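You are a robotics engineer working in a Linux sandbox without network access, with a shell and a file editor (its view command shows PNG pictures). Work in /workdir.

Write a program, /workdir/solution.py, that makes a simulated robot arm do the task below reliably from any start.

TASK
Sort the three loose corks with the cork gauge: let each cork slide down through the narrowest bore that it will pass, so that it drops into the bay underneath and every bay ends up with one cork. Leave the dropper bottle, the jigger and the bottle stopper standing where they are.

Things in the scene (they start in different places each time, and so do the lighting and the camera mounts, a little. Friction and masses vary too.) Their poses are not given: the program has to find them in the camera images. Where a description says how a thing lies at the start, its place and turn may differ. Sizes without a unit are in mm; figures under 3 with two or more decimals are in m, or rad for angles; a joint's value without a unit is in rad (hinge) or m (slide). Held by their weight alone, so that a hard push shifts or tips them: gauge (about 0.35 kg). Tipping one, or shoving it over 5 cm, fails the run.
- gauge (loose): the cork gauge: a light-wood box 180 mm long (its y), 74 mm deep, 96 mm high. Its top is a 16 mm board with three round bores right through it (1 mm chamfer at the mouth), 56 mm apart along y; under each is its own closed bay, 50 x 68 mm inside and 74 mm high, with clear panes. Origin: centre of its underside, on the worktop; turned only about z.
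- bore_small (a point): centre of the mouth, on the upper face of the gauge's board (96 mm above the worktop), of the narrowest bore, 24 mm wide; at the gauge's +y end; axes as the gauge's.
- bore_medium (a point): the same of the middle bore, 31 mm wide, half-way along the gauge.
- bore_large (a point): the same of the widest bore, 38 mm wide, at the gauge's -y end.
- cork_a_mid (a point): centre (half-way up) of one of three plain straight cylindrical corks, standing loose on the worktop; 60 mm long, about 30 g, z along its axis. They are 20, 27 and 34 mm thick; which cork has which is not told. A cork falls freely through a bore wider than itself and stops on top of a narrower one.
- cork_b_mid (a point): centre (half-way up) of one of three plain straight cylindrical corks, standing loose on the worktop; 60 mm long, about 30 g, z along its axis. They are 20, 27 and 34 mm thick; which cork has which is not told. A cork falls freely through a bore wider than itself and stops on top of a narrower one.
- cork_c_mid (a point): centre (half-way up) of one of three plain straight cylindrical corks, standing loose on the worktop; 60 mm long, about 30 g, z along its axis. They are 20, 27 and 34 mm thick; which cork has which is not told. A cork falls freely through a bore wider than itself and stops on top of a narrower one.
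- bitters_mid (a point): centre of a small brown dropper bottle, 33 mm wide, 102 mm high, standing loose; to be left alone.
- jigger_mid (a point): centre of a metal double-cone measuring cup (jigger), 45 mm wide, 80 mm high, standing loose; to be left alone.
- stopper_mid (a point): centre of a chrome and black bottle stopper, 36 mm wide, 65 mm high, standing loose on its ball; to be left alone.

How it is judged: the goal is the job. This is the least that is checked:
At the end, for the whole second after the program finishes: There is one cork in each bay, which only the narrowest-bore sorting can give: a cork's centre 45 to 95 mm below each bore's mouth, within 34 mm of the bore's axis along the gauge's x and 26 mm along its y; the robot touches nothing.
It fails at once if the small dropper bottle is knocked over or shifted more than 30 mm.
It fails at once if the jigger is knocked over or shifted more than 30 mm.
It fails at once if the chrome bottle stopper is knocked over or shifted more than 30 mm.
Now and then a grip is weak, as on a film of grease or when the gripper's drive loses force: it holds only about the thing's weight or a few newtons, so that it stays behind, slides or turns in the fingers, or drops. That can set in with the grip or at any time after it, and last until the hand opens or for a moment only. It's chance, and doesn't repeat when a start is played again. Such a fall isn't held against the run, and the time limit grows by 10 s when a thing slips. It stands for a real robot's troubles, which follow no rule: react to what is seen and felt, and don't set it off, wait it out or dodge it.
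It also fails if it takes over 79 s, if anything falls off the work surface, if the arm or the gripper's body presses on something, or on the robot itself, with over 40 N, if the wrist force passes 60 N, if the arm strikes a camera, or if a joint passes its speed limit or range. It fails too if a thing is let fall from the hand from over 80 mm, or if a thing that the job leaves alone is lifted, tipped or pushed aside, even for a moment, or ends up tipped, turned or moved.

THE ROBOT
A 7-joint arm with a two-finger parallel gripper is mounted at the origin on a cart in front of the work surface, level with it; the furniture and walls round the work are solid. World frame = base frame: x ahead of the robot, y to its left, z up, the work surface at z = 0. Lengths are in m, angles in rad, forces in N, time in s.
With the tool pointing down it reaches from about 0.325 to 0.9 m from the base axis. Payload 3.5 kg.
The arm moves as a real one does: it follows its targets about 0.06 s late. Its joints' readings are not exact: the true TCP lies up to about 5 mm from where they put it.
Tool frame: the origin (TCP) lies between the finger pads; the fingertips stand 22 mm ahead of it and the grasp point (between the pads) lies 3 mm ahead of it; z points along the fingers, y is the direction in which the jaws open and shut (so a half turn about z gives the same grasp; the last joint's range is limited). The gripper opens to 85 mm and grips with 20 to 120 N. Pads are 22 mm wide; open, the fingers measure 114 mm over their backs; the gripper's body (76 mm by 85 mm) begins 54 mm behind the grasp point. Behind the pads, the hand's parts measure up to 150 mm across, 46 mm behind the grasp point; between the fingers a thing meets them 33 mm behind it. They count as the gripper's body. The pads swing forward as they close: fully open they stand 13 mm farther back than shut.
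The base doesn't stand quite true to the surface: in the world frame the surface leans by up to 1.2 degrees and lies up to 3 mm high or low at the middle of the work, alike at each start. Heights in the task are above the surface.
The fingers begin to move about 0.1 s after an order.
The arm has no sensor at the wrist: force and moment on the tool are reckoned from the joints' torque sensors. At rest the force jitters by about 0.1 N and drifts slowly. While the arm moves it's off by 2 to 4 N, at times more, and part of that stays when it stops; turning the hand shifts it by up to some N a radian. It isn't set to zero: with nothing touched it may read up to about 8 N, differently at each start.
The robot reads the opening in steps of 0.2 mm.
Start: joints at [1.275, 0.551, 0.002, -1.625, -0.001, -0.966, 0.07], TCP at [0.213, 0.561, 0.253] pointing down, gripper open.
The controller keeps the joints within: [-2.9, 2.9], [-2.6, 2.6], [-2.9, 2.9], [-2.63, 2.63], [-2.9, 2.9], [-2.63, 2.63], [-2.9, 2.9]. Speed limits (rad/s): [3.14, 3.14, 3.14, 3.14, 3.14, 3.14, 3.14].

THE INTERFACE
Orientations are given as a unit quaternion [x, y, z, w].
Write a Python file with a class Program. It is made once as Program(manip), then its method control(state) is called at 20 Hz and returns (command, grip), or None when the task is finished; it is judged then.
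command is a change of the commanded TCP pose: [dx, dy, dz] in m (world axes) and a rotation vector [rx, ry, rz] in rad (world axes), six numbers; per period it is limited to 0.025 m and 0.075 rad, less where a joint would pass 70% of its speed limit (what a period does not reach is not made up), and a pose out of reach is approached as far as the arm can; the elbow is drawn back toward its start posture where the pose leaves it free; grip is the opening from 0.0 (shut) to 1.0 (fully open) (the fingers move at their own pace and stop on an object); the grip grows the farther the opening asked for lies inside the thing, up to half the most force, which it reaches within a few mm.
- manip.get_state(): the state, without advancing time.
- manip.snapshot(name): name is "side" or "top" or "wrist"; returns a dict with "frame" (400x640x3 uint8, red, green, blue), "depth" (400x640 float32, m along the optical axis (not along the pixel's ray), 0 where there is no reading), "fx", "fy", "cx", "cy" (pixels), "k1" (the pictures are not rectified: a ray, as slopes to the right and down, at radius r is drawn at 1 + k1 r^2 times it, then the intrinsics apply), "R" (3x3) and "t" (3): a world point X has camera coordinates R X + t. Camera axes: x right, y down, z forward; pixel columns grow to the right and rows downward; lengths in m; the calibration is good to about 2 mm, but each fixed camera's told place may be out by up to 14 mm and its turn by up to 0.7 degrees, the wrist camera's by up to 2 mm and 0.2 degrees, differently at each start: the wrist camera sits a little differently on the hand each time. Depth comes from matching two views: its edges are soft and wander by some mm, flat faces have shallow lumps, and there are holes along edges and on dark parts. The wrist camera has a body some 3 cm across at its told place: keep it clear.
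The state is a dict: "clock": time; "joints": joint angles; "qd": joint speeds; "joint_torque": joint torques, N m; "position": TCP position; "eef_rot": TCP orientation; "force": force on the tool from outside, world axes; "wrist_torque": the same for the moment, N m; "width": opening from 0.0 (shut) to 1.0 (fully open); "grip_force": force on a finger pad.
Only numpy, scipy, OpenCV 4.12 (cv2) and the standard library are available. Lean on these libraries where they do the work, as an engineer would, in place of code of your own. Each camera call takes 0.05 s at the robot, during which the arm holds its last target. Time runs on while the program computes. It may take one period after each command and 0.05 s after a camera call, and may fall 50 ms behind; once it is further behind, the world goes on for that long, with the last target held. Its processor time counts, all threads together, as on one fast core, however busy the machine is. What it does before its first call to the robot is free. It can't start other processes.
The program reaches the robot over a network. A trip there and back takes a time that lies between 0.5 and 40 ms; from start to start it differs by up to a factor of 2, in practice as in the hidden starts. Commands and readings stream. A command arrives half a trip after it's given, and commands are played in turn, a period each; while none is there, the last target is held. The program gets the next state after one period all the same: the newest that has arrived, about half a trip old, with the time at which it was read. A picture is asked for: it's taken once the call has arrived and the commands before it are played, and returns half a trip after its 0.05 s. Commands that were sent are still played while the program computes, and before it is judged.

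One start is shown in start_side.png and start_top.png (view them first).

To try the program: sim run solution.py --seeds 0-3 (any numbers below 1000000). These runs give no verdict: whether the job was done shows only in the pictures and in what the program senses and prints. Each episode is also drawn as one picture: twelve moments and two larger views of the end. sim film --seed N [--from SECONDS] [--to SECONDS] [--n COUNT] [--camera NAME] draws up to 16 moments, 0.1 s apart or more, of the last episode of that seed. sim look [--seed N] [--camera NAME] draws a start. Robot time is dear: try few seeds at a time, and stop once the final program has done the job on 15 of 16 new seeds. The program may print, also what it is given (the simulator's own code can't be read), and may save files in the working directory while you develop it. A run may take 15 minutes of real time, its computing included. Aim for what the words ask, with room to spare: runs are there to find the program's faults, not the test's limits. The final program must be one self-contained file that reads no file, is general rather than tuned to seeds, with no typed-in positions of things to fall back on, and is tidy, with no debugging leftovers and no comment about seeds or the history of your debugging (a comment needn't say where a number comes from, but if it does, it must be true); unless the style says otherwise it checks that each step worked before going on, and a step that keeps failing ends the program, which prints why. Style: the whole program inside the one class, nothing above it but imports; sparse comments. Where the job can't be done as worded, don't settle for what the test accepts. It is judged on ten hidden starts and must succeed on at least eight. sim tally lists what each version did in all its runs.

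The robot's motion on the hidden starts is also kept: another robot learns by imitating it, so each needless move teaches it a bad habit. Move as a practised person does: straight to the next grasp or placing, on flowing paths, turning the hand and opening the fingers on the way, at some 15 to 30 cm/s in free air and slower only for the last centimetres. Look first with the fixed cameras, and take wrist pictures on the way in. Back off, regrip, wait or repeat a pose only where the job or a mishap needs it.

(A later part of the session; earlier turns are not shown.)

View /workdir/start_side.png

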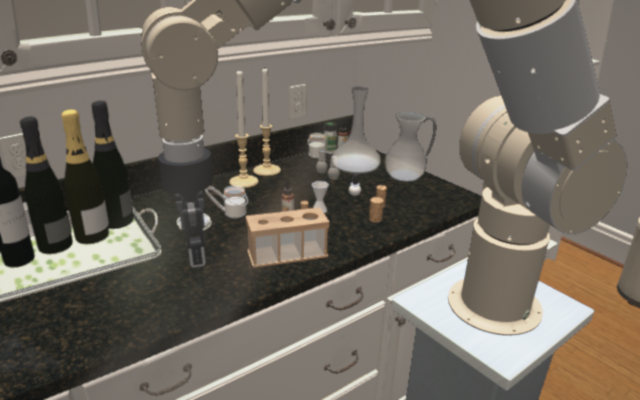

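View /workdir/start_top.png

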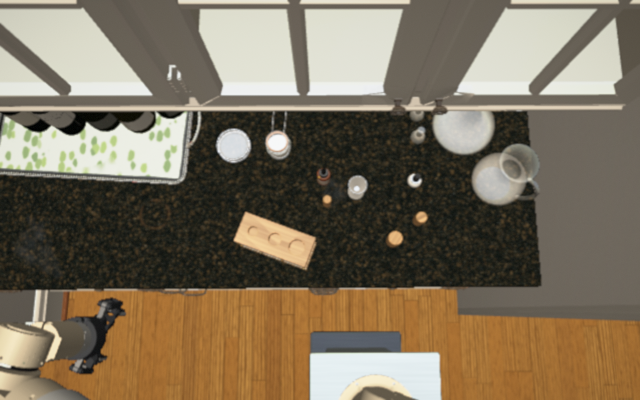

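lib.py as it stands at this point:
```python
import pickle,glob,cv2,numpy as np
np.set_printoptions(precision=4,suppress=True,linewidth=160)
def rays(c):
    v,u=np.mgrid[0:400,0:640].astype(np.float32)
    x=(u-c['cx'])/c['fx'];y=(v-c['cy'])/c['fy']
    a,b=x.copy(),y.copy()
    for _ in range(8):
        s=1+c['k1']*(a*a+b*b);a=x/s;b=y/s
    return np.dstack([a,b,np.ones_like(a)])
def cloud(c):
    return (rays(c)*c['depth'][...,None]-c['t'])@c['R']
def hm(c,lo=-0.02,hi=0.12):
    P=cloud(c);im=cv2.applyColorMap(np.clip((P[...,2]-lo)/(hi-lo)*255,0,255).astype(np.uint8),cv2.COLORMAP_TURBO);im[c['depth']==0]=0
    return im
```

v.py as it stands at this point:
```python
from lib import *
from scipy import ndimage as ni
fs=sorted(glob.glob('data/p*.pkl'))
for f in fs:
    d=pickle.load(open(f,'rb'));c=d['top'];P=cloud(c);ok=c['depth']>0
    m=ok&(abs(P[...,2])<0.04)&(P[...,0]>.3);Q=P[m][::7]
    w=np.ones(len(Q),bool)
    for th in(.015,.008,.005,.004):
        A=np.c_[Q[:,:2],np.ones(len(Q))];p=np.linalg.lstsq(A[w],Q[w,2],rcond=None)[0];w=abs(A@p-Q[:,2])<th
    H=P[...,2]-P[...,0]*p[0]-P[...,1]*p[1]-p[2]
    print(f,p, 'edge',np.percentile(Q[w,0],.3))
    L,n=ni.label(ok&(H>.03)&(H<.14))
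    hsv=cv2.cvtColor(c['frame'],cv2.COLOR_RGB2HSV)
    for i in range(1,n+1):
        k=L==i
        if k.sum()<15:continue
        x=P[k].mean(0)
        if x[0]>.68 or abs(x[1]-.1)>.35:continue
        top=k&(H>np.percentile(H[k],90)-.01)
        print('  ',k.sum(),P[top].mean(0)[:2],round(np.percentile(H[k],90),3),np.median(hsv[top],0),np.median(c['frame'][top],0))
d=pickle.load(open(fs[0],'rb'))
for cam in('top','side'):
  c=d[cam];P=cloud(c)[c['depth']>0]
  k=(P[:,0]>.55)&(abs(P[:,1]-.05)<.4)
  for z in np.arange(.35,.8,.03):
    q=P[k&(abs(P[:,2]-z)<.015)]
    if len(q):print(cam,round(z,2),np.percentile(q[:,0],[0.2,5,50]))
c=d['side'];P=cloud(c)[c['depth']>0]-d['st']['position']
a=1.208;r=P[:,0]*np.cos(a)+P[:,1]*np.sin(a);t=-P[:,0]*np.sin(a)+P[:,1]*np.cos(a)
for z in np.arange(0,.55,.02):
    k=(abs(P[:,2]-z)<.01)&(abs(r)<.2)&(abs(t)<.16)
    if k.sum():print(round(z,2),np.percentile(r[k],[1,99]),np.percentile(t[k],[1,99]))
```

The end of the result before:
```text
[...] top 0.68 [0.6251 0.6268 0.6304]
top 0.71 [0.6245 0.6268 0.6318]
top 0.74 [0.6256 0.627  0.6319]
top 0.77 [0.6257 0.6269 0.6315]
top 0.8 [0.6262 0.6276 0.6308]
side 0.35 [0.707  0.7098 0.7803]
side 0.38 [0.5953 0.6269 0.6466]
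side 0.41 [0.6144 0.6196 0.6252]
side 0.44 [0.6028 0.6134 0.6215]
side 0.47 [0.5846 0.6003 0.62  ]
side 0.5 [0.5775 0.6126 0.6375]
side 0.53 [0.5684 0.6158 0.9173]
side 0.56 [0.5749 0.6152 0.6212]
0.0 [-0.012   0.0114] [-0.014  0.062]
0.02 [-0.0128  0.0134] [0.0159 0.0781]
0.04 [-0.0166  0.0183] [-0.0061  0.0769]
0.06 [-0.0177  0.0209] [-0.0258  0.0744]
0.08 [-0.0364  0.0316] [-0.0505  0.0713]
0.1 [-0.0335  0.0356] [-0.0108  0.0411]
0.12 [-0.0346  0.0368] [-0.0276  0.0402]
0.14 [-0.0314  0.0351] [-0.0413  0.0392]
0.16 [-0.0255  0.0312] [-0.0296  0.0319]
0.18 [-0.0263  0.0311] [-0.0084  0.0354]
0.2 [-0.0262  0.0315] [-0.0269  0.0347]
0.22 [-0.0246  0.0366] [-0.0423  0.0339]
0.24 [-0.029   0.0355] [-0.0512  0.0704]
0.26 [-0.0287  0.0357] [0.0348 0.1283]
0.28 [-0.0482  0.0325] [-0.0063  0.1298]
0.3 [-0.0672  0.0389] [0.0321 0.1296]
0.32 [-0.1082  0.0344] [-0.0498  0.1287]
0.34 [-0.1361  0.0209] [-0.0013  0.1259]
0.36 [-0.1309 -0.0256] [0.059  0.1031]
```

```bash
cd /workdir; cat > probe2.py <<'E'
import numpy as np, pickle, cv2, time
from collections import deque
from scipy import ndimage as ni
from scipy.spatial.transform import Rotation as Ro
class Program:
    def __init__(s, manip):
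        s.m=manip; s.g=s.job(); s.grip=1.; s.way=[]; s.log=[]; s.pics=[]; s.ref=None; s.ray={}
    def rot(s,p): return Ro.from_euler('ZYX',[p[3],p[4],np.pi])
    def control(s, st):
        s.st=st
        if s.ref is None:
            e=Ro.from_quat(st['eef_rot']); X=e.as_matrix()[:,0]
            s.ref=np.r_[st['position'],np.arctan2(X[1],X[0]),0]; s.h=deque([s.ref.copy()]*7,7); s.cp=s.ref[:3].copy(); s.cr=e
        try: next(s.g)
        except StopIteration:
            pickle.dump((s.pics,s.log),open('/workdir/data/q%d.pkl'%(int(time.time()*1000)%1000000),'wb')); return None
        dt=.05
        while s.way and dt>0:
            w,v=s.way[0]; T=max(np.linalg.norm((w-s.ref)[:3])/v,abs(w-s.ref)[3:].max()/1.2)
            if T<=dt: s.ref=w.copy(); s.way.pop(0); dt-=T
            else: s.ref=s.ref+(w-s.ref)*dt/T; dt=0
        s.h.append(s.ref.copy()); k=np.array([1,2,3,3,3,2,1])/15; p=k@np.array(s.h); r=s.rot(p)
        c=np.r_[p[:3]-s.cp,(r*s.cr.inv()).as_rotvec()]; s.cp=p[:3]; s.cr=r
        s.log.append((st,p,s.grip))
        return c,s.grip
    def go(s,*w):
        s.way=[(np.array(a,float),v) for a,v in w]
        while s.way: yield
    def wait(s,n):
        for _ in range(n): yield
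    def snap(s,tag,n='wrist'):
        c=s.m.snapshot(n); s.pics.append((tag,c,s.st,s.m.get_state()))
        if n not in s.ray:
            v,u=np.mgrid[0:400,0:640].astype(np.float32);x=(u-c['cx'])/c['fx'];y=(v-c['cy'])/c['fy'];a,b=x,y
            for _ in range(5): q=1+c['k1']*(a*a+b*b);a=x/q;b=y/q
            s.ray[n]=np.dstack([a,b,a*0+1])
        return c,(s.ray[n]*c['depth'][...,None]-c['t'])@c['R']
    def job(s):
        c,P=s.snap('top','top');ok=c['depth']>0
        Q=P[ok&(abs(P[...,2])<0.04)&(P[...,0]>.3)][::7];w=np.ones(len(Q),bool)
        for th in(.015,.008,.005,.004):
            A=np.c_[Q[:,:2],np.ones(len(Q))];p=np.linalg.lstsq(A[w],Q[w,2],rcond=None)[0];w=abs(A@p-Q[:,2])<th
        H=P[...,2]-P[...,0]*p[0]-P[...,1]*p[1]-p[2]
        L,n=ni.label(ok&(H>.03)&(H<.14)&(P[...,0]>.3)&(P[...,0]<.6)&(abs(P[...,1]-.15)<.35));hsv=cv2.cvtColor(c['frame'],cv2.COLOR_RGB2HSV);C=[]
        for i,sl in enumerate(ni.find_objects(L)):
            k=L[sl]==i+1
            if k.sum()<25:continue
            if k.sum()>1500:
                (a,b),(l1,l2),an=cv2.minAreaRect(P[sl][k][:,:2].astype(np.float32));G=np.array([a,b]);an=np.radians(an if l1>l2 else an+90);u=np.array([np.cos(an),np.sin(an)]);u*=np.sign(u[1])
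            elif np.median(hsv[sl][k][:,1])>85 and H[sl][k].max()<.075:C.append((k.sum(),P[sl][k&(H[sl]>.05)].mean(0)[:2]))
        C.sort(key=lambda a:a[0]);print(C,G,u)
        yaw=s.ref[3]
        yield from s.go(([*(G+[0,.08]),.22,yaw,0],.28)); s.snap('gauge_moving')
        yield from s.wait(12); s.snap('gauge_still')
        for j,yaw in((0,1.2),(2,0.)):
            x=C[j][1]
            yield from s.go(([min(x[0],.49),x[1],.18,yaw,0],.28)); s.snap('cork_moving')
            yield from s.wait(12); c,P=s.snap('cork_still')
            k=(c['depth']>0)&(np.linalg.norm(P[...,:2]-x,axis=2)<.04)&(abs(P[...,2]-.06)<.015)&(cv2.cvtColor(c['frame'],cv2.COLOR_RGB2HSV)[...,1]>85)
            y=np.median(P[k],0);k&=abs(P[...,2]-y[2])<.003;y=P[k].mean(0);print(x,y);off=y[:2]-x
            s.grip=(.04+.007*j)/.085
            yield from s.go(([*y[:2],.12,yaw,0],.2)); yield from s.wait(10); s.snap('cork_close')
            yield from s.go(([*y,yaw,0],.12)); yield from s.wait(10); s.snap('open')
            s.grip=0.1; yield from s.wait(14); s.snap('shut');print(s.st['width']*85,s.st['grip_force'])
            yield from s.go(([*y[:2],.12,yaw,0],.2),([min(y[0],.49),y[1],.19,yaw,0],.2)); s.snap('lift')
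            b=G+off+u*.056*(1-j)
            yield from s.go(([*b,.19,yaw,0],.28)); s.snap('hover_moving')
            yield from s.wait(12); s.snap('hover'); s.snap('side','side')
            yield from s.go(([*b,.17,yaw,0],.1));yield from s.wait(10); s.snap('hover_low')
            yield from s.go(([*b,.19,yaw,0],.1),([min(y[0],.49),y[1],.19,yaw,0],.28),([*y[:2],.12,yaw,0],.2),([*y,yaw,0],.1)); yield from s.wait(10)
            s.grip=.6; yield from s.wait(8)
            yield from s.go(([*y[:2],.12,yaw,0],.2),([min(y[0],.49),y[1],.18,yaw,0],.2))
E
sim run probe2.py --seeds 1-2; ls data pics
```

```text
seed 1: stopped at 25.27 s: the force at the wrist passed 60 N (25.27 s)
  peaks (forces smoothed over 0.04 s; joint_speed as a share of its limit): {'wrist_N': 61.8, 'joint_speed': 0.36}
  printed:
    [(np.int64(56), array([0.49507213, 0.0116757 ])), (np.int64(105), array([ 0.4711243 , -0.11098423])), (np.int64(158), array([0.4346758 , 0.06212614]))] [0.50086051 0.36391374] [-0.11625412  0.9932195 ]
    [0.49507213 0.0116757 ] [ 0.5065925  -0.00661709  0.05926686]
    15.021311475409835 58.47892642021179
    [0.4346758  0.06212614] [0.45195305 0.04839124 0.05637688]
    29.73606557377049 58.719778060913086
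seed 2: ran (24.67 s)
  peaks (forces smoothed over 0.04 s; joint_speed as a share of its limit): {'wrist_N': 12.91, 'joint_speed': 0.28}
  printed:
    [(np.int64(54), array([0.52326523, 0.12151857])), (np.int64(84), array([ 0.4667486 , -0.06659844])), (np.int64(127), array([0.46514927, 0.05627086]))] [0.47348762 0.25581956] [0.42832039 0.90362694]
    [0.52326523 0.12151857] [0.51697418 0.11803111 0.05975274]
    15.021311475409835 58.545547127723694
    [0.46514927 0.05627086] [0.46286558 0.05122423 0.05951416]
    29.42950819672131 58.72436821460724
seed 1 drawn, picture: /workdir/pics/film_10_1.png
seed 2 drawn, picture: /workdir/pics/film_10_2.png
2 run
data:
p0_14139.pkl
p1_19735.pkl
p2_19792.pkl
p3_19999.pkl
p4_20021.pkl
p5_24690.pkl
p6_24692.pkl
p7_24766.pkl
q483722.pkl

pics:
film_10_1.png
film_10_2.png
```

View /workdir/pics/film_10_1.png

```bash
cd /workdir; cat > v.py <<'E'
from lib import *
pics,log=pickle.load(open(glob.glob('data/q*')[0],'rb'))
print([p[0] for p in pics])
ims=[]
for t,c,s0,s1 in pics:
    print(t,round(s0['clock'],3),round(s1['clock'],3),s0['position'],s1['position'],-c['R'].T@c['t'],list(c.keys())[-2:])
    if t in('top','side'):continue
    im=c['frame'][...,::-1].copy();cv2.putText(im,t,(5,20),0,.7,(0,255,0),2);ims.append((im,hm(c,-.01,.2)))
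g=lambda L,n:np.vstack([np.hstack(L[i:i+n]) for i in range(0,len(L),n)])
cv2.imwrite('w.png',g([ims[i][0] for i in(0,1,2,4,5,6,7,8,10,12,16,19)],3))
cv2.imwrite('t.png',g([ims[i][1] for i in(0,1,2,4,5,6,7,8,10,12,16,19)],3))
E
python3 v.py
```

View /workdir/w.png

View /workdir/t.png

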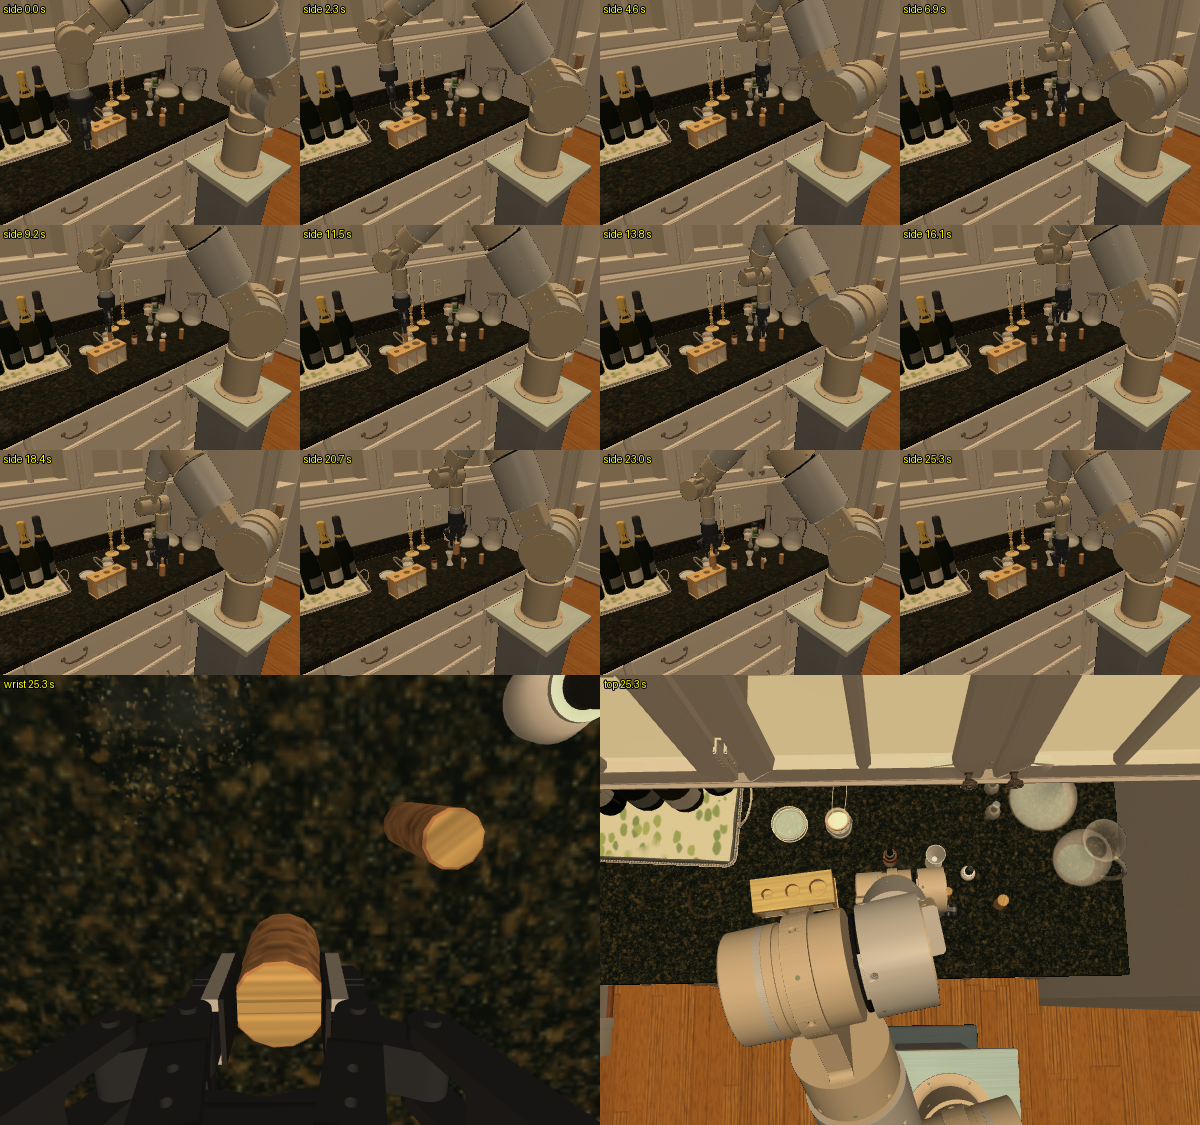

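```text
['top', 'gauge_moving', 'gauge_still', 'cork_moving', 'cork_still', 'cork_close', 'open', 'shut', 'lift', 'hover_moving', 'hover', 'side', 'hover_low', 'cork_moving', 'cork_still', 'cork_close', 'open', 'shut', 'lift', 'hover_moving', 'hover', 'side', 'hover_low']
top 0.0 0.058 [0.212  0.5605 0.2478] [0.212  0.5605 0.2477] [0.2651 0.1005 1.4063] ['R', 't']
gauge_moving 1.308 1.367 [0.4347 0.3692 0.2294] [0.447  0.3583 0.2281] [0.4654 0.4303 0.3505] ['R', 't']
gauge_still 1.967 2.025 [0.4744 0.3366 0.2253] [0.4744 0.3366 0.2254] [0.5032 0.3991 0.3467] ['R', 't']
cork_moving 2.825 2.883 [0.4876 0.1727 0.1959] [0.4885 0.1568 0.1932] [0.5168 0.2328 0.3168] ['R', 't']
cork_still 3.483 3.542 [0.4913 0.1227 0.1856] [0.4914 0.1223 0.1856] [0.5206 0.1848 0.3071] ['R', 't']
cork_close 4.392 4.45 [0.5189 0.1181 0.1263] [0.5188 0.1183 0.1263] [0.548  0.1803 0.2477] ['R', 't']
open 5.5 5.558 [0.5186 0.1186 0.0654] [0.5184 0.1186 0.0653] [0.5478 0.1808 0.1868] ['R', 't']
shut 6.258 6.317 [0.5187 0.1183 0.0657] [0.5187 0.1182 0.0656] [0.5479 0.1805 0.187 ] ['R', 't']
lift 7.017 7.075 [0.5053 0.1187 0.1631] [0.5017 0.1188 0.1735] [0.5337 0.1806 0.2862] ['R', 't']
hover_moving 7.775 7.842 [0.4916 0.2564 0.1957] [0.4917 0.2743 0.1952] [0.521  0.3211 0.317 ] ['R', 't']
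hover 8.442 8.508 [0.4927 0.3025 0.1955] [0.4926 0.3027 0.1955] [0.5221 0.3649 0.3168] ['R', 't']
side 8.442 8.567 [0.4927 0.3025 0.1955] [0.4926 0.3027 0.1955] [-0.4408  0.812   0.6865] ['R', 't']
hover_low 9.267 9.333 [0.4925 0.3031 0.1752] [0.4926 0.3032 0.1755] [0.5219 0.3655 0.2966] ['R', 't']
cork_moving 13.733 13.8 [0.4717 0.0695 0.1871] [0.4704 0.0657 0.1871] [0.5391 0.0803 0.3087] ['R', 't']
cork_still 14.4 14.467 [0.4666 0.0568 0.1858] [0.4666 0.0566 0.1858] [0.5352 0.0519 0.3072] ['R', 't']
cork_close 15.317 15.383 [0.4649 0.0517 0.1262] [0.4647 0.0517 0.1262] [0.5333 0.0469 0.2477] ['R', 't']
open 16.433 16.5 [0.4646 0.0516 0.0654] [0.4645 0.0516 0.0653] [0.5331 0.0468 0.1868] ['R', 't']
shut 17.2 17.267 [0.4647 0.0514 0.0654] [0.4647 0.0514 0.0654] [0.5333 0.0466 0.1868] ['R', 't']
lift 17.967 18.033 [0.4635 0.0514 0.1649] [0.465  0.0516 0.177 ] [0.532  0.0465 0.288 ] ['R', 't']
hover_moving 18.583 18.642 [0.4537 0.1466 0.1961] [0.4521 0.1626 0.1959] [0.522  0.1441 0.3174] ['R', 't']
hover 19.242 19.3 [0.4486 0.1996 0.1955] [0.4485 0.1997 0.1955] [0.5174 0.1949 0.3168] ['R', 't']
side 19.242 19.358 [0.4486 0.1996 0.1955] [0.4486 0.1999 0.1956] [-0.4408  0.812   0.6865] ['R', 't']
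hover_low 20.058 20.117 [0.4487 0.2005 0.1753] [0.4487 0.2005 0.1755] [0.5174 0.1957 0.2967] ['R', 't']
```

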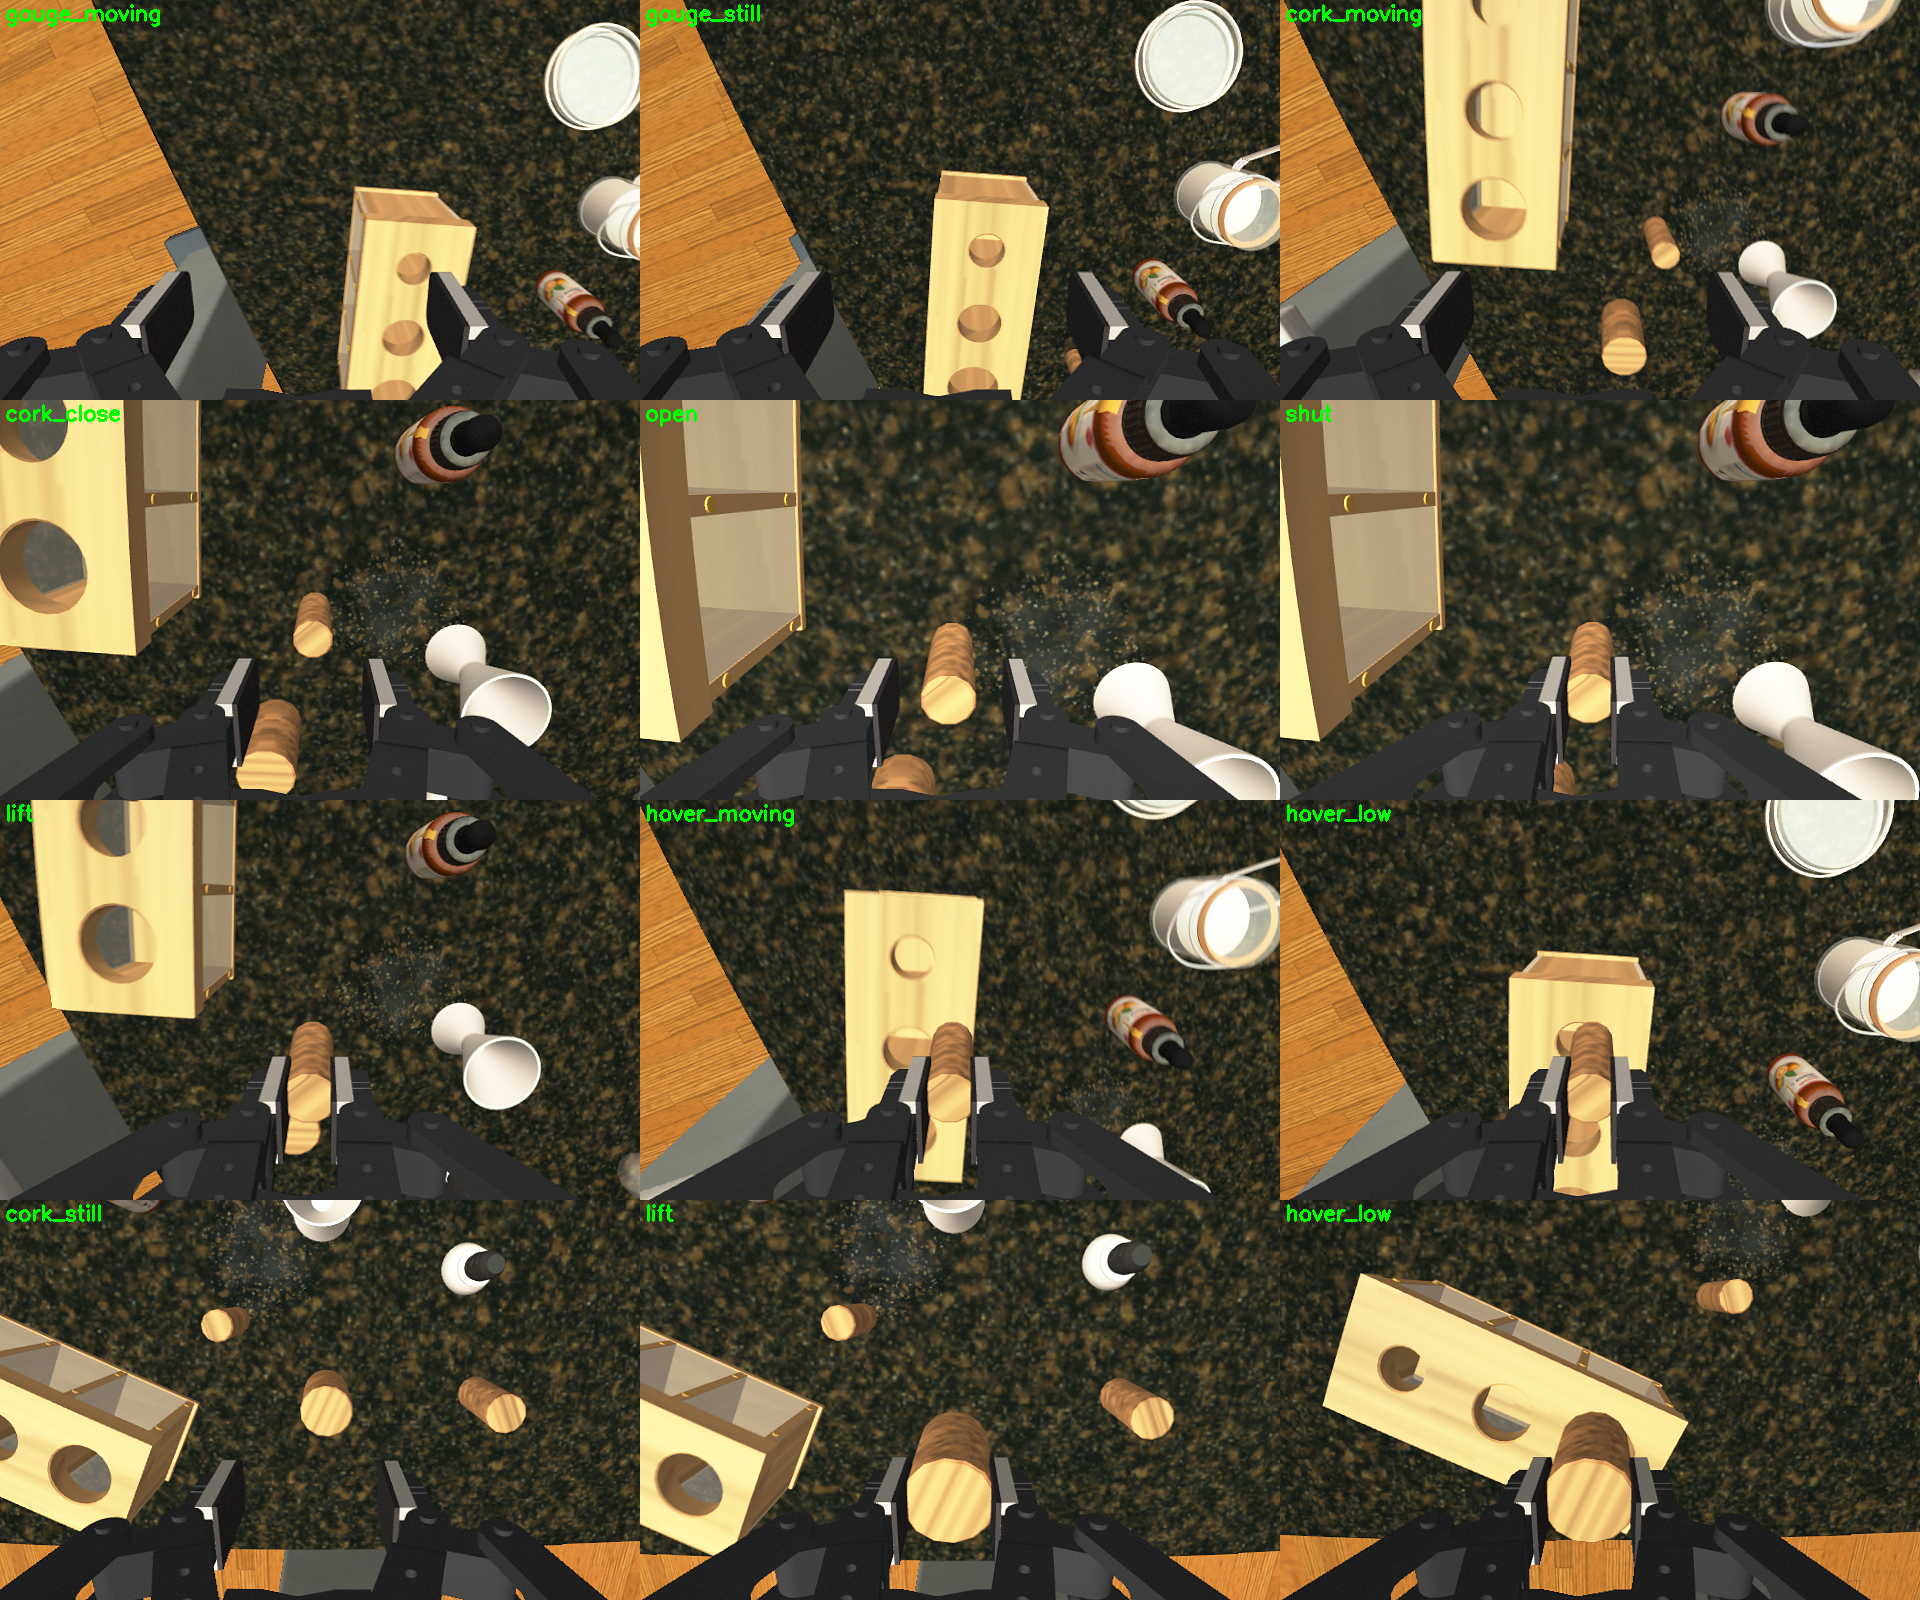

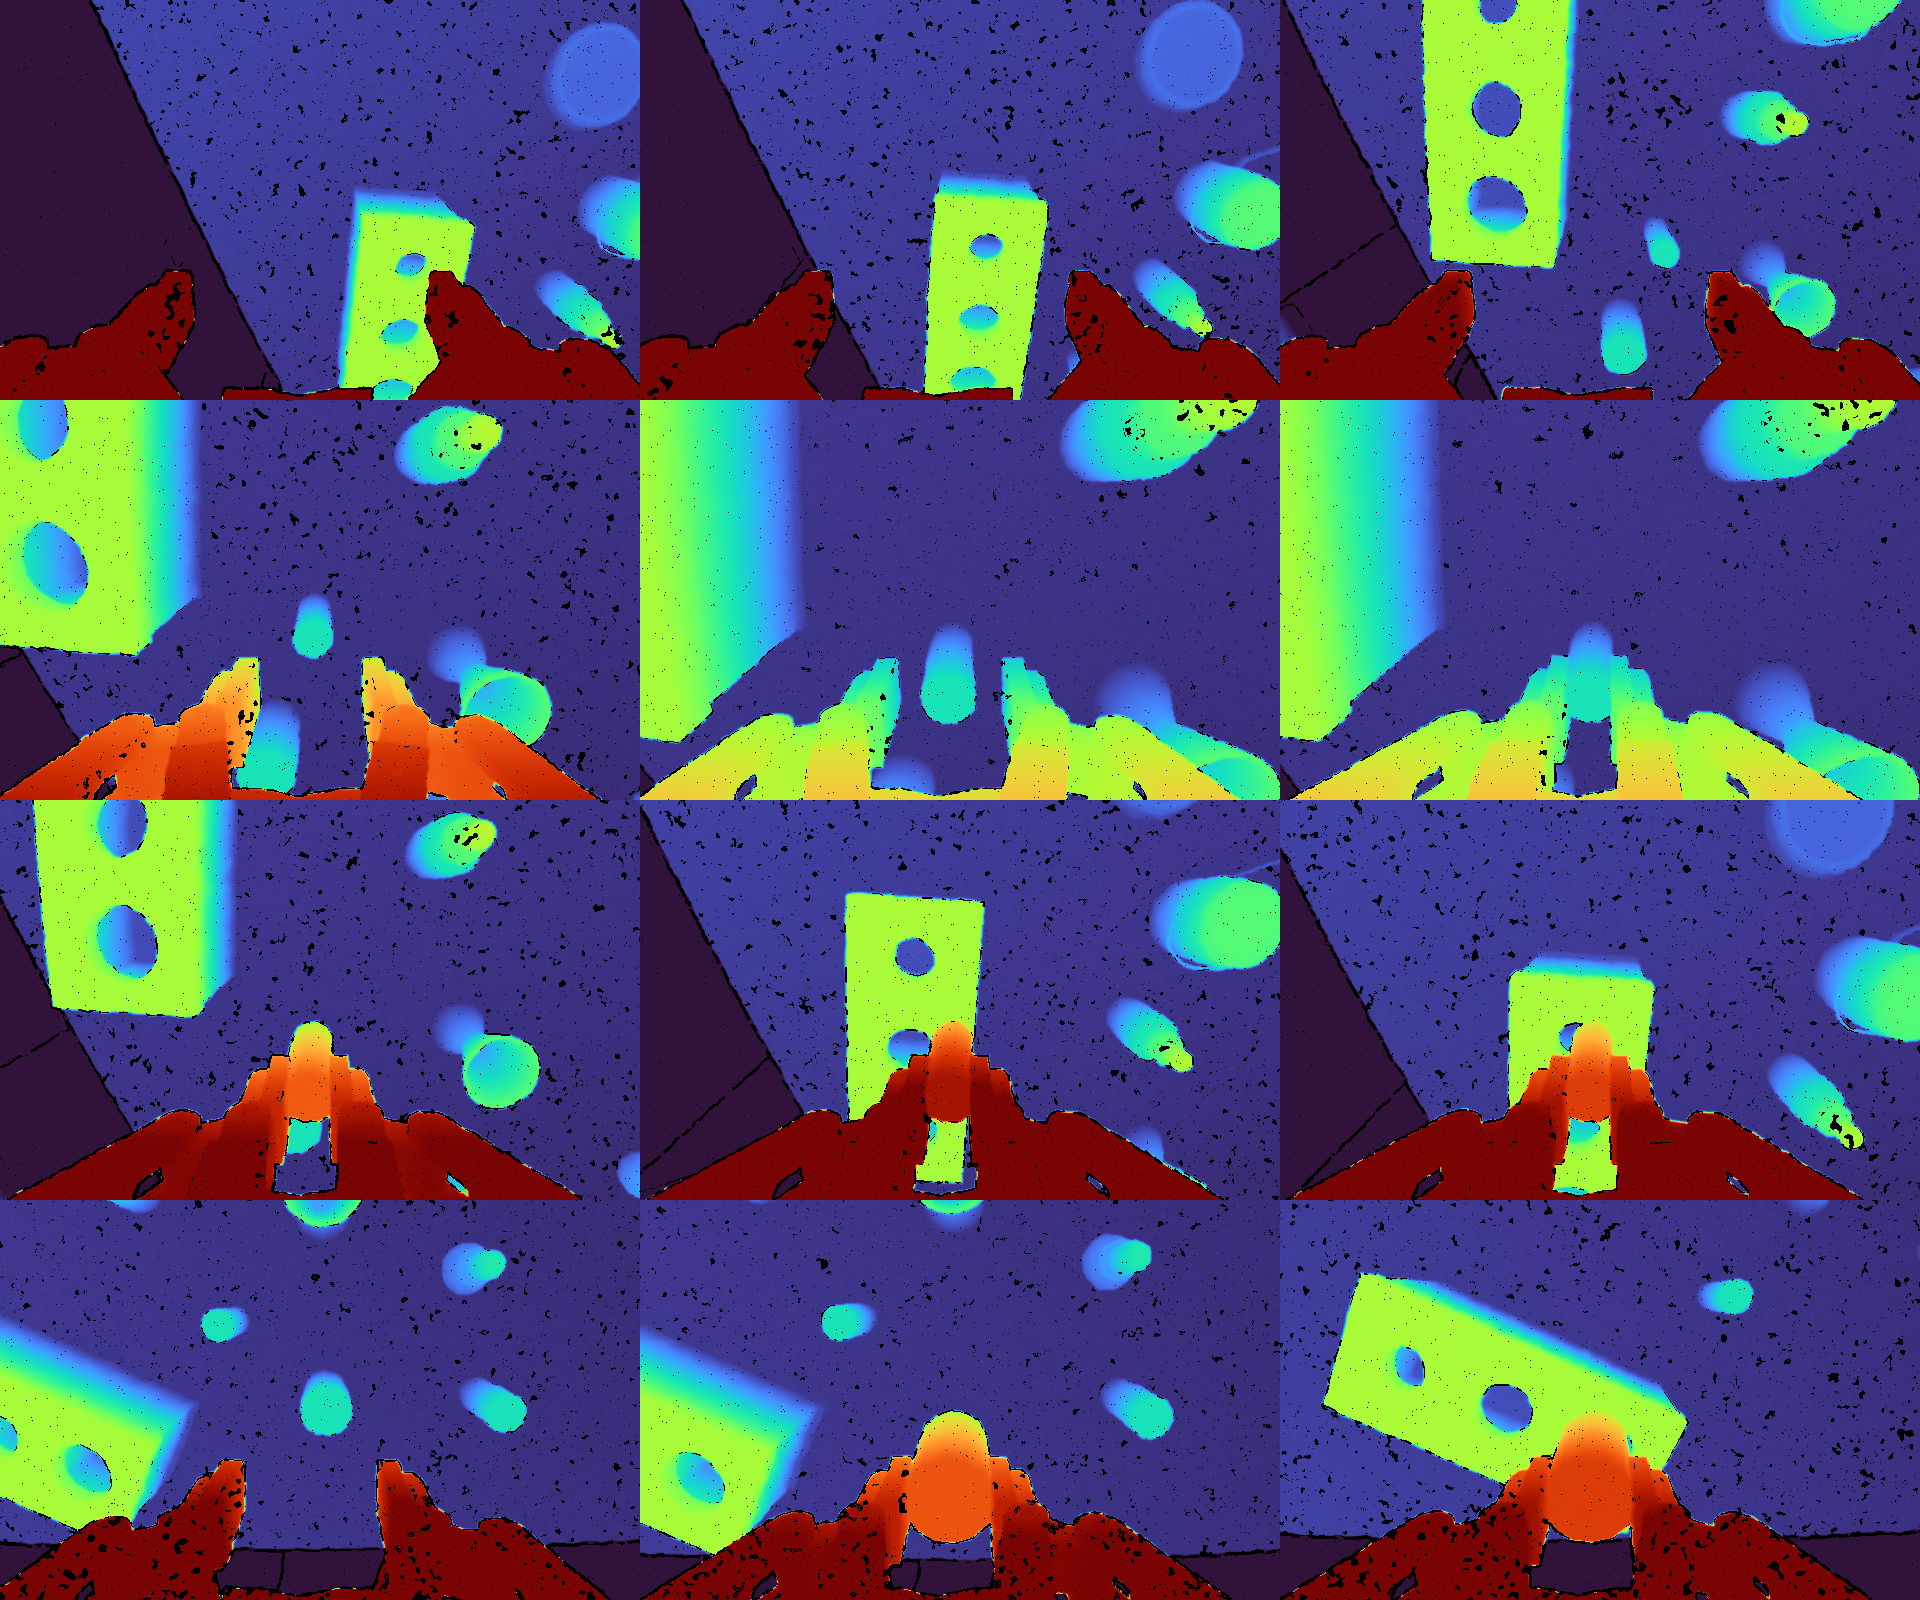

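```bash
cd /workdir; cat > v.py <<'E'
from lib import *
from scipy.spatial.transform import Rotation as Ro
pics,log=pickle.load(open(glob.glob('data/q*')[0],'rb'))
for i,(st,p,g) in enumerate(log[:185]):
    if i<6 or i%3==0 or 105<i<125:
        e=(Ro.from_quat(st['eef_rot'])*Ro.from_euler('ZYX',[p[3],p[4],np.pi]).inv()).as_rotvec()
        print(i,round(st['clock'],2),p[:3].round(3),((st['position']-p[:3])*1e3).round(1),e.round(3),st['force'].round(1),round(g*85),round(st['width']*85,1),round(st['grip_force'],1))
a=pics[8][1]['frame'][0:220,20:260,::-1];b=pics[8][1]['frame'][180:400,200:440,::-1];c=pics[9][1]['frame'][70:290,160:400,::-1];d=pics[22][1]['frame'][150:370,150:390,::-1]
cv2.imwrite('w.png',cv2.resize(np.vstack([np.hstack([a,b]),np.hstack([c,d])]),None,fx=3,fy=3,interpolation=cv2.INTER_NEAREST))
E
python3 v.py
```

View /workdir/w.png

```text
0 0.0 [0.213 0.56  0.248] [-0.7  0.6  0.1] [-0.008  0.004 -0.   ] [-0.1  0.2 -2.1] 85 85.1 0.0
1 0.11 [0.215 0.558 0.247] [-2.9  2.6  0.2] [-0.007  0.004  0.   ] [-1. -1. -2.] 85 85.1 0.0
2 0.16 [0.219 0.554 0.247] [-6.4  6.9  0.5] [-0.     0.001  0.001] [-0.3  0.9 -2.7] 85 85.1 0.0
3 0.21 [0.225 0.549 0.246] [-12.   10.    1.9] [0.001 0.    0.003] [-2.3 -0.5 -2.8] 85 85.1 0.0
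4 0.26 [0.234 0.542 0.245] [-16.9  14.7   3.9] [ 0.004 -0.001  0.006] [-2.3  0.6 -2.7] 85 85.1 0.0
5 0.31 [0.244 0.533 0.244] [-20.2  18.3   5.3] [ 0.006 -0.003  0.006] [-2.3  1.8 -3.1] 85 85.1 0.0
6 0.36 [0.254 0.524 0.243] [-21.9  20.1   6.3] [ 0.006 -0.003  0.005] [-1.6  0.6 -2.5] 85 85.1 0.0
9 0.51 [0.286 0.497 0.24 ] [-21.   19.2   6.9] [ 0.006 -0.004  0.   ] [-1.6  0.3 -1.7] 85 85.1 0.0
12 0.66 [0.318 0.47  0.237] [-20.7  19.1   7.1] [ 0.006 -0.004 -0.001] [-1.1  1.5 -2.3] 85 85.1 0.0
15 0.81 [0.35  0.442 0.233] [-20.7  19.1   7.2] [ 0.006 -0.004 -0.001] [-1.4  0.4 -2. ] 85 85.1 0.0
18 0.96 [0.381 0.415 0.23 ] [-20.6  19.1   7.8] [ 0.007 -0.004 -0.001] [-2.1  0.7 -1.2] 85 85.1 0.0
21 1.11 [0.413 0.388 0.226] [-20.8  18.9   7.8] [ 0.007 -0.004 -0.001] [-2.5 -0.5 -0.5] 85 85.1 0.0
24 1.26 [0.445 0.361 0.223] [-20.8  17.9   7.4] [ 0.006 -0.003 -0.002] [-0.9  1.7 -1. ] 85 85.1 0.0
27 1.47 [0.468 0.341 0.221] [-15.8  14.5   6.5] [ 0.008 -0.002  0.003] [-3.4  3.  -2.5] 85 85.1 0.0
30 1.62 [0.473 0.336 0.22 ] [-0.5  0.7  5.1] [ 0.007 -0.004 -0.005] [ 0.1 -1.1 -2.1] 85 85.1 0.0
33 1.77 [0.473 0.336 0.22 ] [1.  0.2 5. ] [ 0.008 -0.003 -0.002] [-2.  -0.8 -2.6] 85 85.1 0.0
36 1.92 [0.473 0.336 0.22 ] [0.9 0.6 5.2] [ 0.008 -0.004 -0.   ] [-1.4 -1.2 -2.5] 85 85.1 0.0
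39 2.12 [0.474 0.327 0.218] [0.3 9.8 7.2] [ 0.008 -0.004  0.002] [-1.4 -0.6 -2.6] 85 85.1 0.0
42 2.27 [0.477 0.295 0.212] [-1.1 28.2 10.1] [ 0.009 -0.005  0.008] [-1.4  3.3 -1.7] 85 85.1 0.0
45 2.42 [0.48  0.253 0.205] [-1.1 29.8 11.2] [ 0.007 -0.004  0.003] [-0.3  1.1 -1.6] 85 85.1 0.0
48 2.58 [0.483 0.212 0.197] [-0.9 28.9 11.6] [ 0.007 -0.005  0.002] [-0.3  2.  -2.4] 85 85.1 0.0
51 2.73 [0.486 0.171 0.189] [-0.8 29.  11.7] [ 0.008 -0.005  0.002] [ 1.6  0.6 -0.6] 85 85.1 0.0
54 2.93 [0.489 0.136 0.183] [-0.6 14.8  9.5] [ 0.004 -0.002 -0.007] [-0.8 -2.5 -4.4] 85 85.1 0.0
57 3.08 [0.49  0.122 0.18 ] [1.4 6.  7.9] [ 0.007 -0.005 -0.003] [ 0.4 -3.6 -3.1] 85 85.1 0.0
60 3.23 [0.49  0.122 0.18 ] [ 1.9 -0.1  6.3] [ 0.008 -0.006 -0.002] [ 0.3 -0.8 -1.6] 85 85.1 0.0
63 3.38 [0.49  0.122 0.18 ] [1.5 1.  5.9] [ 0.009 -0.005  0.001] [ 1.1 -1.3 -1.3] 85 85.1 0.0
66 3.59 [0.491 0.121 0.178] [0.3 0.8 8. ] [ 0.008 -0.004  0.   ] [ 1.4 -1.6 -0.7] 40 85.1 0.0
69 3.74 [0.498 0.12  0.161] [-4.3  1.7 20. ] [ 0.009 -0.007  0.001] [-0.8 -1.   0.9] 40 74.0 0.0
72 3.89 [0.51  0.119 0.136] [-6.2  1.4 23.9] [ 0.008 -0.006 -0.   ] [-0.4 -0.4  0.7] 40 52.6 0.0
75 4.04 [0.516 0.118 0.122] [-3.2  0.  11. ] [ 0.006  0.001 -0.002] [ 1.3 -1.7 -1.6] 40 40.0 0.0
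78 4.19 [0.517 0.118 0.12 ] [ 0.3 -0.4  3.4] [ 0.006  0.    -0.002] [-0.4 -1.5 -0.1] 40 40.0 0.0
81 4.34 [0.517 0.118 0.12 ] [1.6 0.  5.7] [ 0.008 -0.005 -0.001] [ 0.7 -1.2 -1.1] 40 40.0 0.0
84 4.55 [0.517 0.118 0.116] [ 2.   0.3 10.2] [ 0.009 -0.006 -0.001] [ 1.3 -1.  -0.2] 40 40.0 0.0
87 4.7 [0.517 0.118 0.102] [ 3.4  0.6 18.3] [ 0.009 -0.01  -0.001] [ 2.  -1.6  1.7] 40 40.0 0.0
90 4.85 [0.517 0.118 0.084] [ 1.6  0.8 18.2] [ 0.008 -0.005  0.   ] [ 1.8 -0.5 -0.1] 40 40.0 0.0
93 5.0 [0.517 0.118 0.068] [ 1.1  0.5 15.5] [ 0.007 -0.003 -0.   ] [ 0.6  0.1 -1.4] 40 40.0 0.0
96 5.15 [0.517 0.118 0.06 ] [0.7 0.2 8. ] [ 0.007 -0.001 -0.001] [ 0.4 -1.1 -1.2] 40 40.0 0.0
99 5.3 [0.517 0.118 0.06 ] [1.1 0.1 4.8] [ 0.007 -0.003 -0.001] [-0.4 -0.7 -0.6] 40 40.0 0.0
102 5.45 [0.517 0.118 0.06 ] [1.5 0.4 5.5] [ 0.008 -0.004 -0.001] [-0.8 -1.  -0.8] 40 40.0 0.0
105 5.66 [0.517 0.118 0.06 ] [1.5 0.5 5.6] [ 0.009 -0.005 -0.001] [-0.9 -0.8 -0.8] 8 40.0 0.0
106 5.71 [0.517 0.118 0.06 ] [1.5 0.2 5.7] [ 0.008 -0.005 -0.001] [-0.7 -1.  -0.7] 8 35.3 0.0
107 5.76 [0.517 0.118 0.06 ] [1.5 0.1 5.7] [ 0.008 -0.005 -0.001] [-0.8 -0.8 -0.7] 8 28.1 0.0
108 5.81 [0.517 0.118 0.06 ] [1.4 0.1 5.7] [ 0.008 -0.005 -0.001] [-0.9 -0.9 -0.6] 8 20.5 0.0
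109 5.86 [0.517 0.118 0.06 ] [1.7 0.1 6. ] [ 0.008 -0.005 -0.001] [-0.6 -1.1 -0.8] 8 15.6 58.6
110 5.91 [0.517 0.118 0.06 ] [1.7 0.1 5.9] [ 0.008 -0.005 -0.001] [-1.1 -0.5  4.9] 8 15.2 58.4
111 5.96 [0.517 0.118 0.06 ] [1.7 0.2 6. ] [ 0.008 -0.005 -0.001] [-1.2 -0.7 -0. ] 8 15.0 58.5
112 6.01 [0.517 0.118 0.06 ] [1.7 0.2 5.9] [ 0.008 -0.005 -0.001] [-1.3 -0.8  1.5] 8 15.0 58.5
113 6.06 [0.517 0.118 0.06 ] [1.7 0.2 5.9] [ 0.008 -0.005 -0.001] [-1.4 -1.   1.7] 8 15.0 58.5
114 6.11 [0.517 0.118 0.06 ] [1.7 0.3 5.9] [ 0.008 -0.005 -0.001] [-1.4 -0.7  2.6] 8 15.0 58.5
115 6.16 [0.517 0.118 0.06 ] [1.7 0.2 5.9] [ 0.008 -0.005 -0.001] [-1.5 -0.5  3.4] 8 15.0 58.5
116 6.21 [0.517 0.118 0.06 ] [1.7 0.3 5.9] [ 0.008 -0.005 -0.001] [-1.5 -0.7  4. ] 8 15.0 58.5
117 6.26 [0.517 0.118 0.06 ] [1.8 0.2 5.2] [ 0.008 -0.005 -0.001] [-1.3 -0.7  4.7] 8 15.0 58.5
118 6.37 [0.517 0.118 0.062] [1.7 0.2 3.2] [ 0.008 -0.005 -0.001] [-1.2 -0.7  4.8] 8 15.0 58.6
119 6.42 [0.517 0.118 0.066] [ 1.7  0.2 -0.7] [ 0.008 -0.005 -0.001] [ 0.1 -0.9  0.9] 8 15.0 58.6
120 6.47 [0.517 0.118 0.072] [ 0.5  0.1 -6.2] [ 0.007 -0.001 -0.001] [-0.9 -0.6 -2.9] 8 15.0 58.5
121 6.52 [0.517 0.118 0.08 ] [ -0.6  -0.1 -11.5] [ 0.007  0.002 -0.001] [-1.9 -1.5 -4.6] 8 15.0 58.5
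122 6.57 [0.517 0.118 0.09 ] [ -0.7  -0.1 -15. ] [ 0.007  0.002 -0.001] [-1.1 -1.  -5.2] 8 15.0 58.5
123 6.62 [0.517 0.118 0.1  ] [ -0.1   0.  -16.8] [ 0.007  0.001 -0.002] [-1.8 -0.5 -5.7] 8 15.0 58.5
124 6.67 [0.516 0.118 0.11 ] [  1.2   0.2 -16.6] [ 0.008 -0.001 -0.002] [-0.9 -0.6 -5. ] 8 15.0 58.5
126 6.77 [0.512 0.118 0.129] [  5.2   0.4 -14.4] [ 0.009 -0.005 -0.002] [ 2.4 -0.5 -5.2] 8 15.0 58.5
129 6.92 [0.503 0.118 0.157] [  9.5   0.5 -13. ] [ 0.01  -0.007 -0.003] [ 0.7 -0.2 -4.4] 8 15.0 58.5
132 7.12 [0.494 0.122 0.181] [ 8.8 -2.4 -2.4] [ 0.012 -0.016 -0.001] [ 0.4 -0.6 -1.3] 8 15.0 58.5
135 7.28 [0.49  0.147 0.19 ] [  2.8 -21.5   1.4] [ 0.008 -0.005 -0.005] [-1.5 -3.2 -1. ] 8 15.0 58.5
138 7.42 [0.49  0.188 0.19 ] [  1.3 -31.    7.6] [ 0.008 -0.007 -0.005] [-0.3 -2.9 -2.7] 8 15.0 58.5
141 7.58 [0.491 0.23  0.19 ] [  0.7 -29.6   6.2] [ 0.008 -0.005 -0.002] [-0.5 -2.4 -2.3] 8 15.0 58.5
144 7.72 [0.491 0.271 0.19 ] [  0.5 -28.9   5.8] [ 0.007 -0.004 -0.001] [-0.  -3.2 -4.7] 8 15.0 58.5
147 7.94 [0.491 0.298 0.19 ] [  0.1 -20.9   5.3] [ 0.003 -0.001 -0.007] [-0.4 -7.9 -2.5] 8 15.0 58.5
150 8.09 [0.491 0.303 0.19 ] [1.  0.4 5.3] [ 0.01  -0.004  0.002] [-0.   1.  -1.1] 8 15.0 58.5
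153 8.24 [0.491 0.303 0.19 ] [ 1.5 -0.3  5.3] [ 0.007 -0.004 -0.002] [-0.4 -0.1 -1.9] 8 15.0 58.5
156 8.39 [0.491 0.303 0.19 ] [ 1.5 -0.6  5.5] [ 0.007 -0.004 -0.002] [-0.3 -0.2 -2.2] 8 15.0 58.5
159 8.67 [0.491 0.303 0.187] [ 1.4 -0.   8.8] [ 0.008 -0.004 -0.001] [ 0.  -0.7 -2. ] 8 15.0 58.5
162 8.82 [0.491 0.303 0.176] [ 2.1  0.6 14.8] [ 0.01  -0.007 -0.001] [ 0.9 -1.5 -0.7] 8 15.0 58.5
165 8.97 [0.491 0.303 0.17 ] [ 1.  -0.2  8.1] [ 0.007 -0.003 -0.001] [ 1.4 -0.1 -2.5] 8 15.0 58.5
168 9.12 [0.491 0.303 0.17 ] [ 1.  -0.2  4.4] [ 0.006 -0.003 -0.001] [ 0.5 -0.1 -1.2] 8 15.0 58.5
171 9.27 [0.491 0.303 0.17 ] [1.3 0.2 4.9] [ 0.008 -0.004 -0.001] [ 0.3 -1.2 -2.4] 8 15.0 58.5
174 9.48 [0.491 0.303 0.176] [ 1.4  0.3 -0.1] [ 0.008 -0.004 -0.001] [ 0.  -1.  -3.1] 8 15.0 58.5
177 9.63 [0.491 0.294 0.187] [ 1.   8.8 -2.4] [ 0.008 -0.003 -0.   ] [-0.3 -0.2 -3.3] 8 15.0 58.5
180 9.78 [0.491 0.261 0.19 ] [ 2.3 28.8  5.3] [ 0.011 -0.008  0.006] [-0.5  3.2 -1.9] 8 15.0 58.5
183 9.93 [0.491 0.219 0.19 ] [ 1.8 30.2  6.9] [ 0.008 -0.006  0.002] [-0.9  0.2 -4. ] 8 15.0 58.5
```

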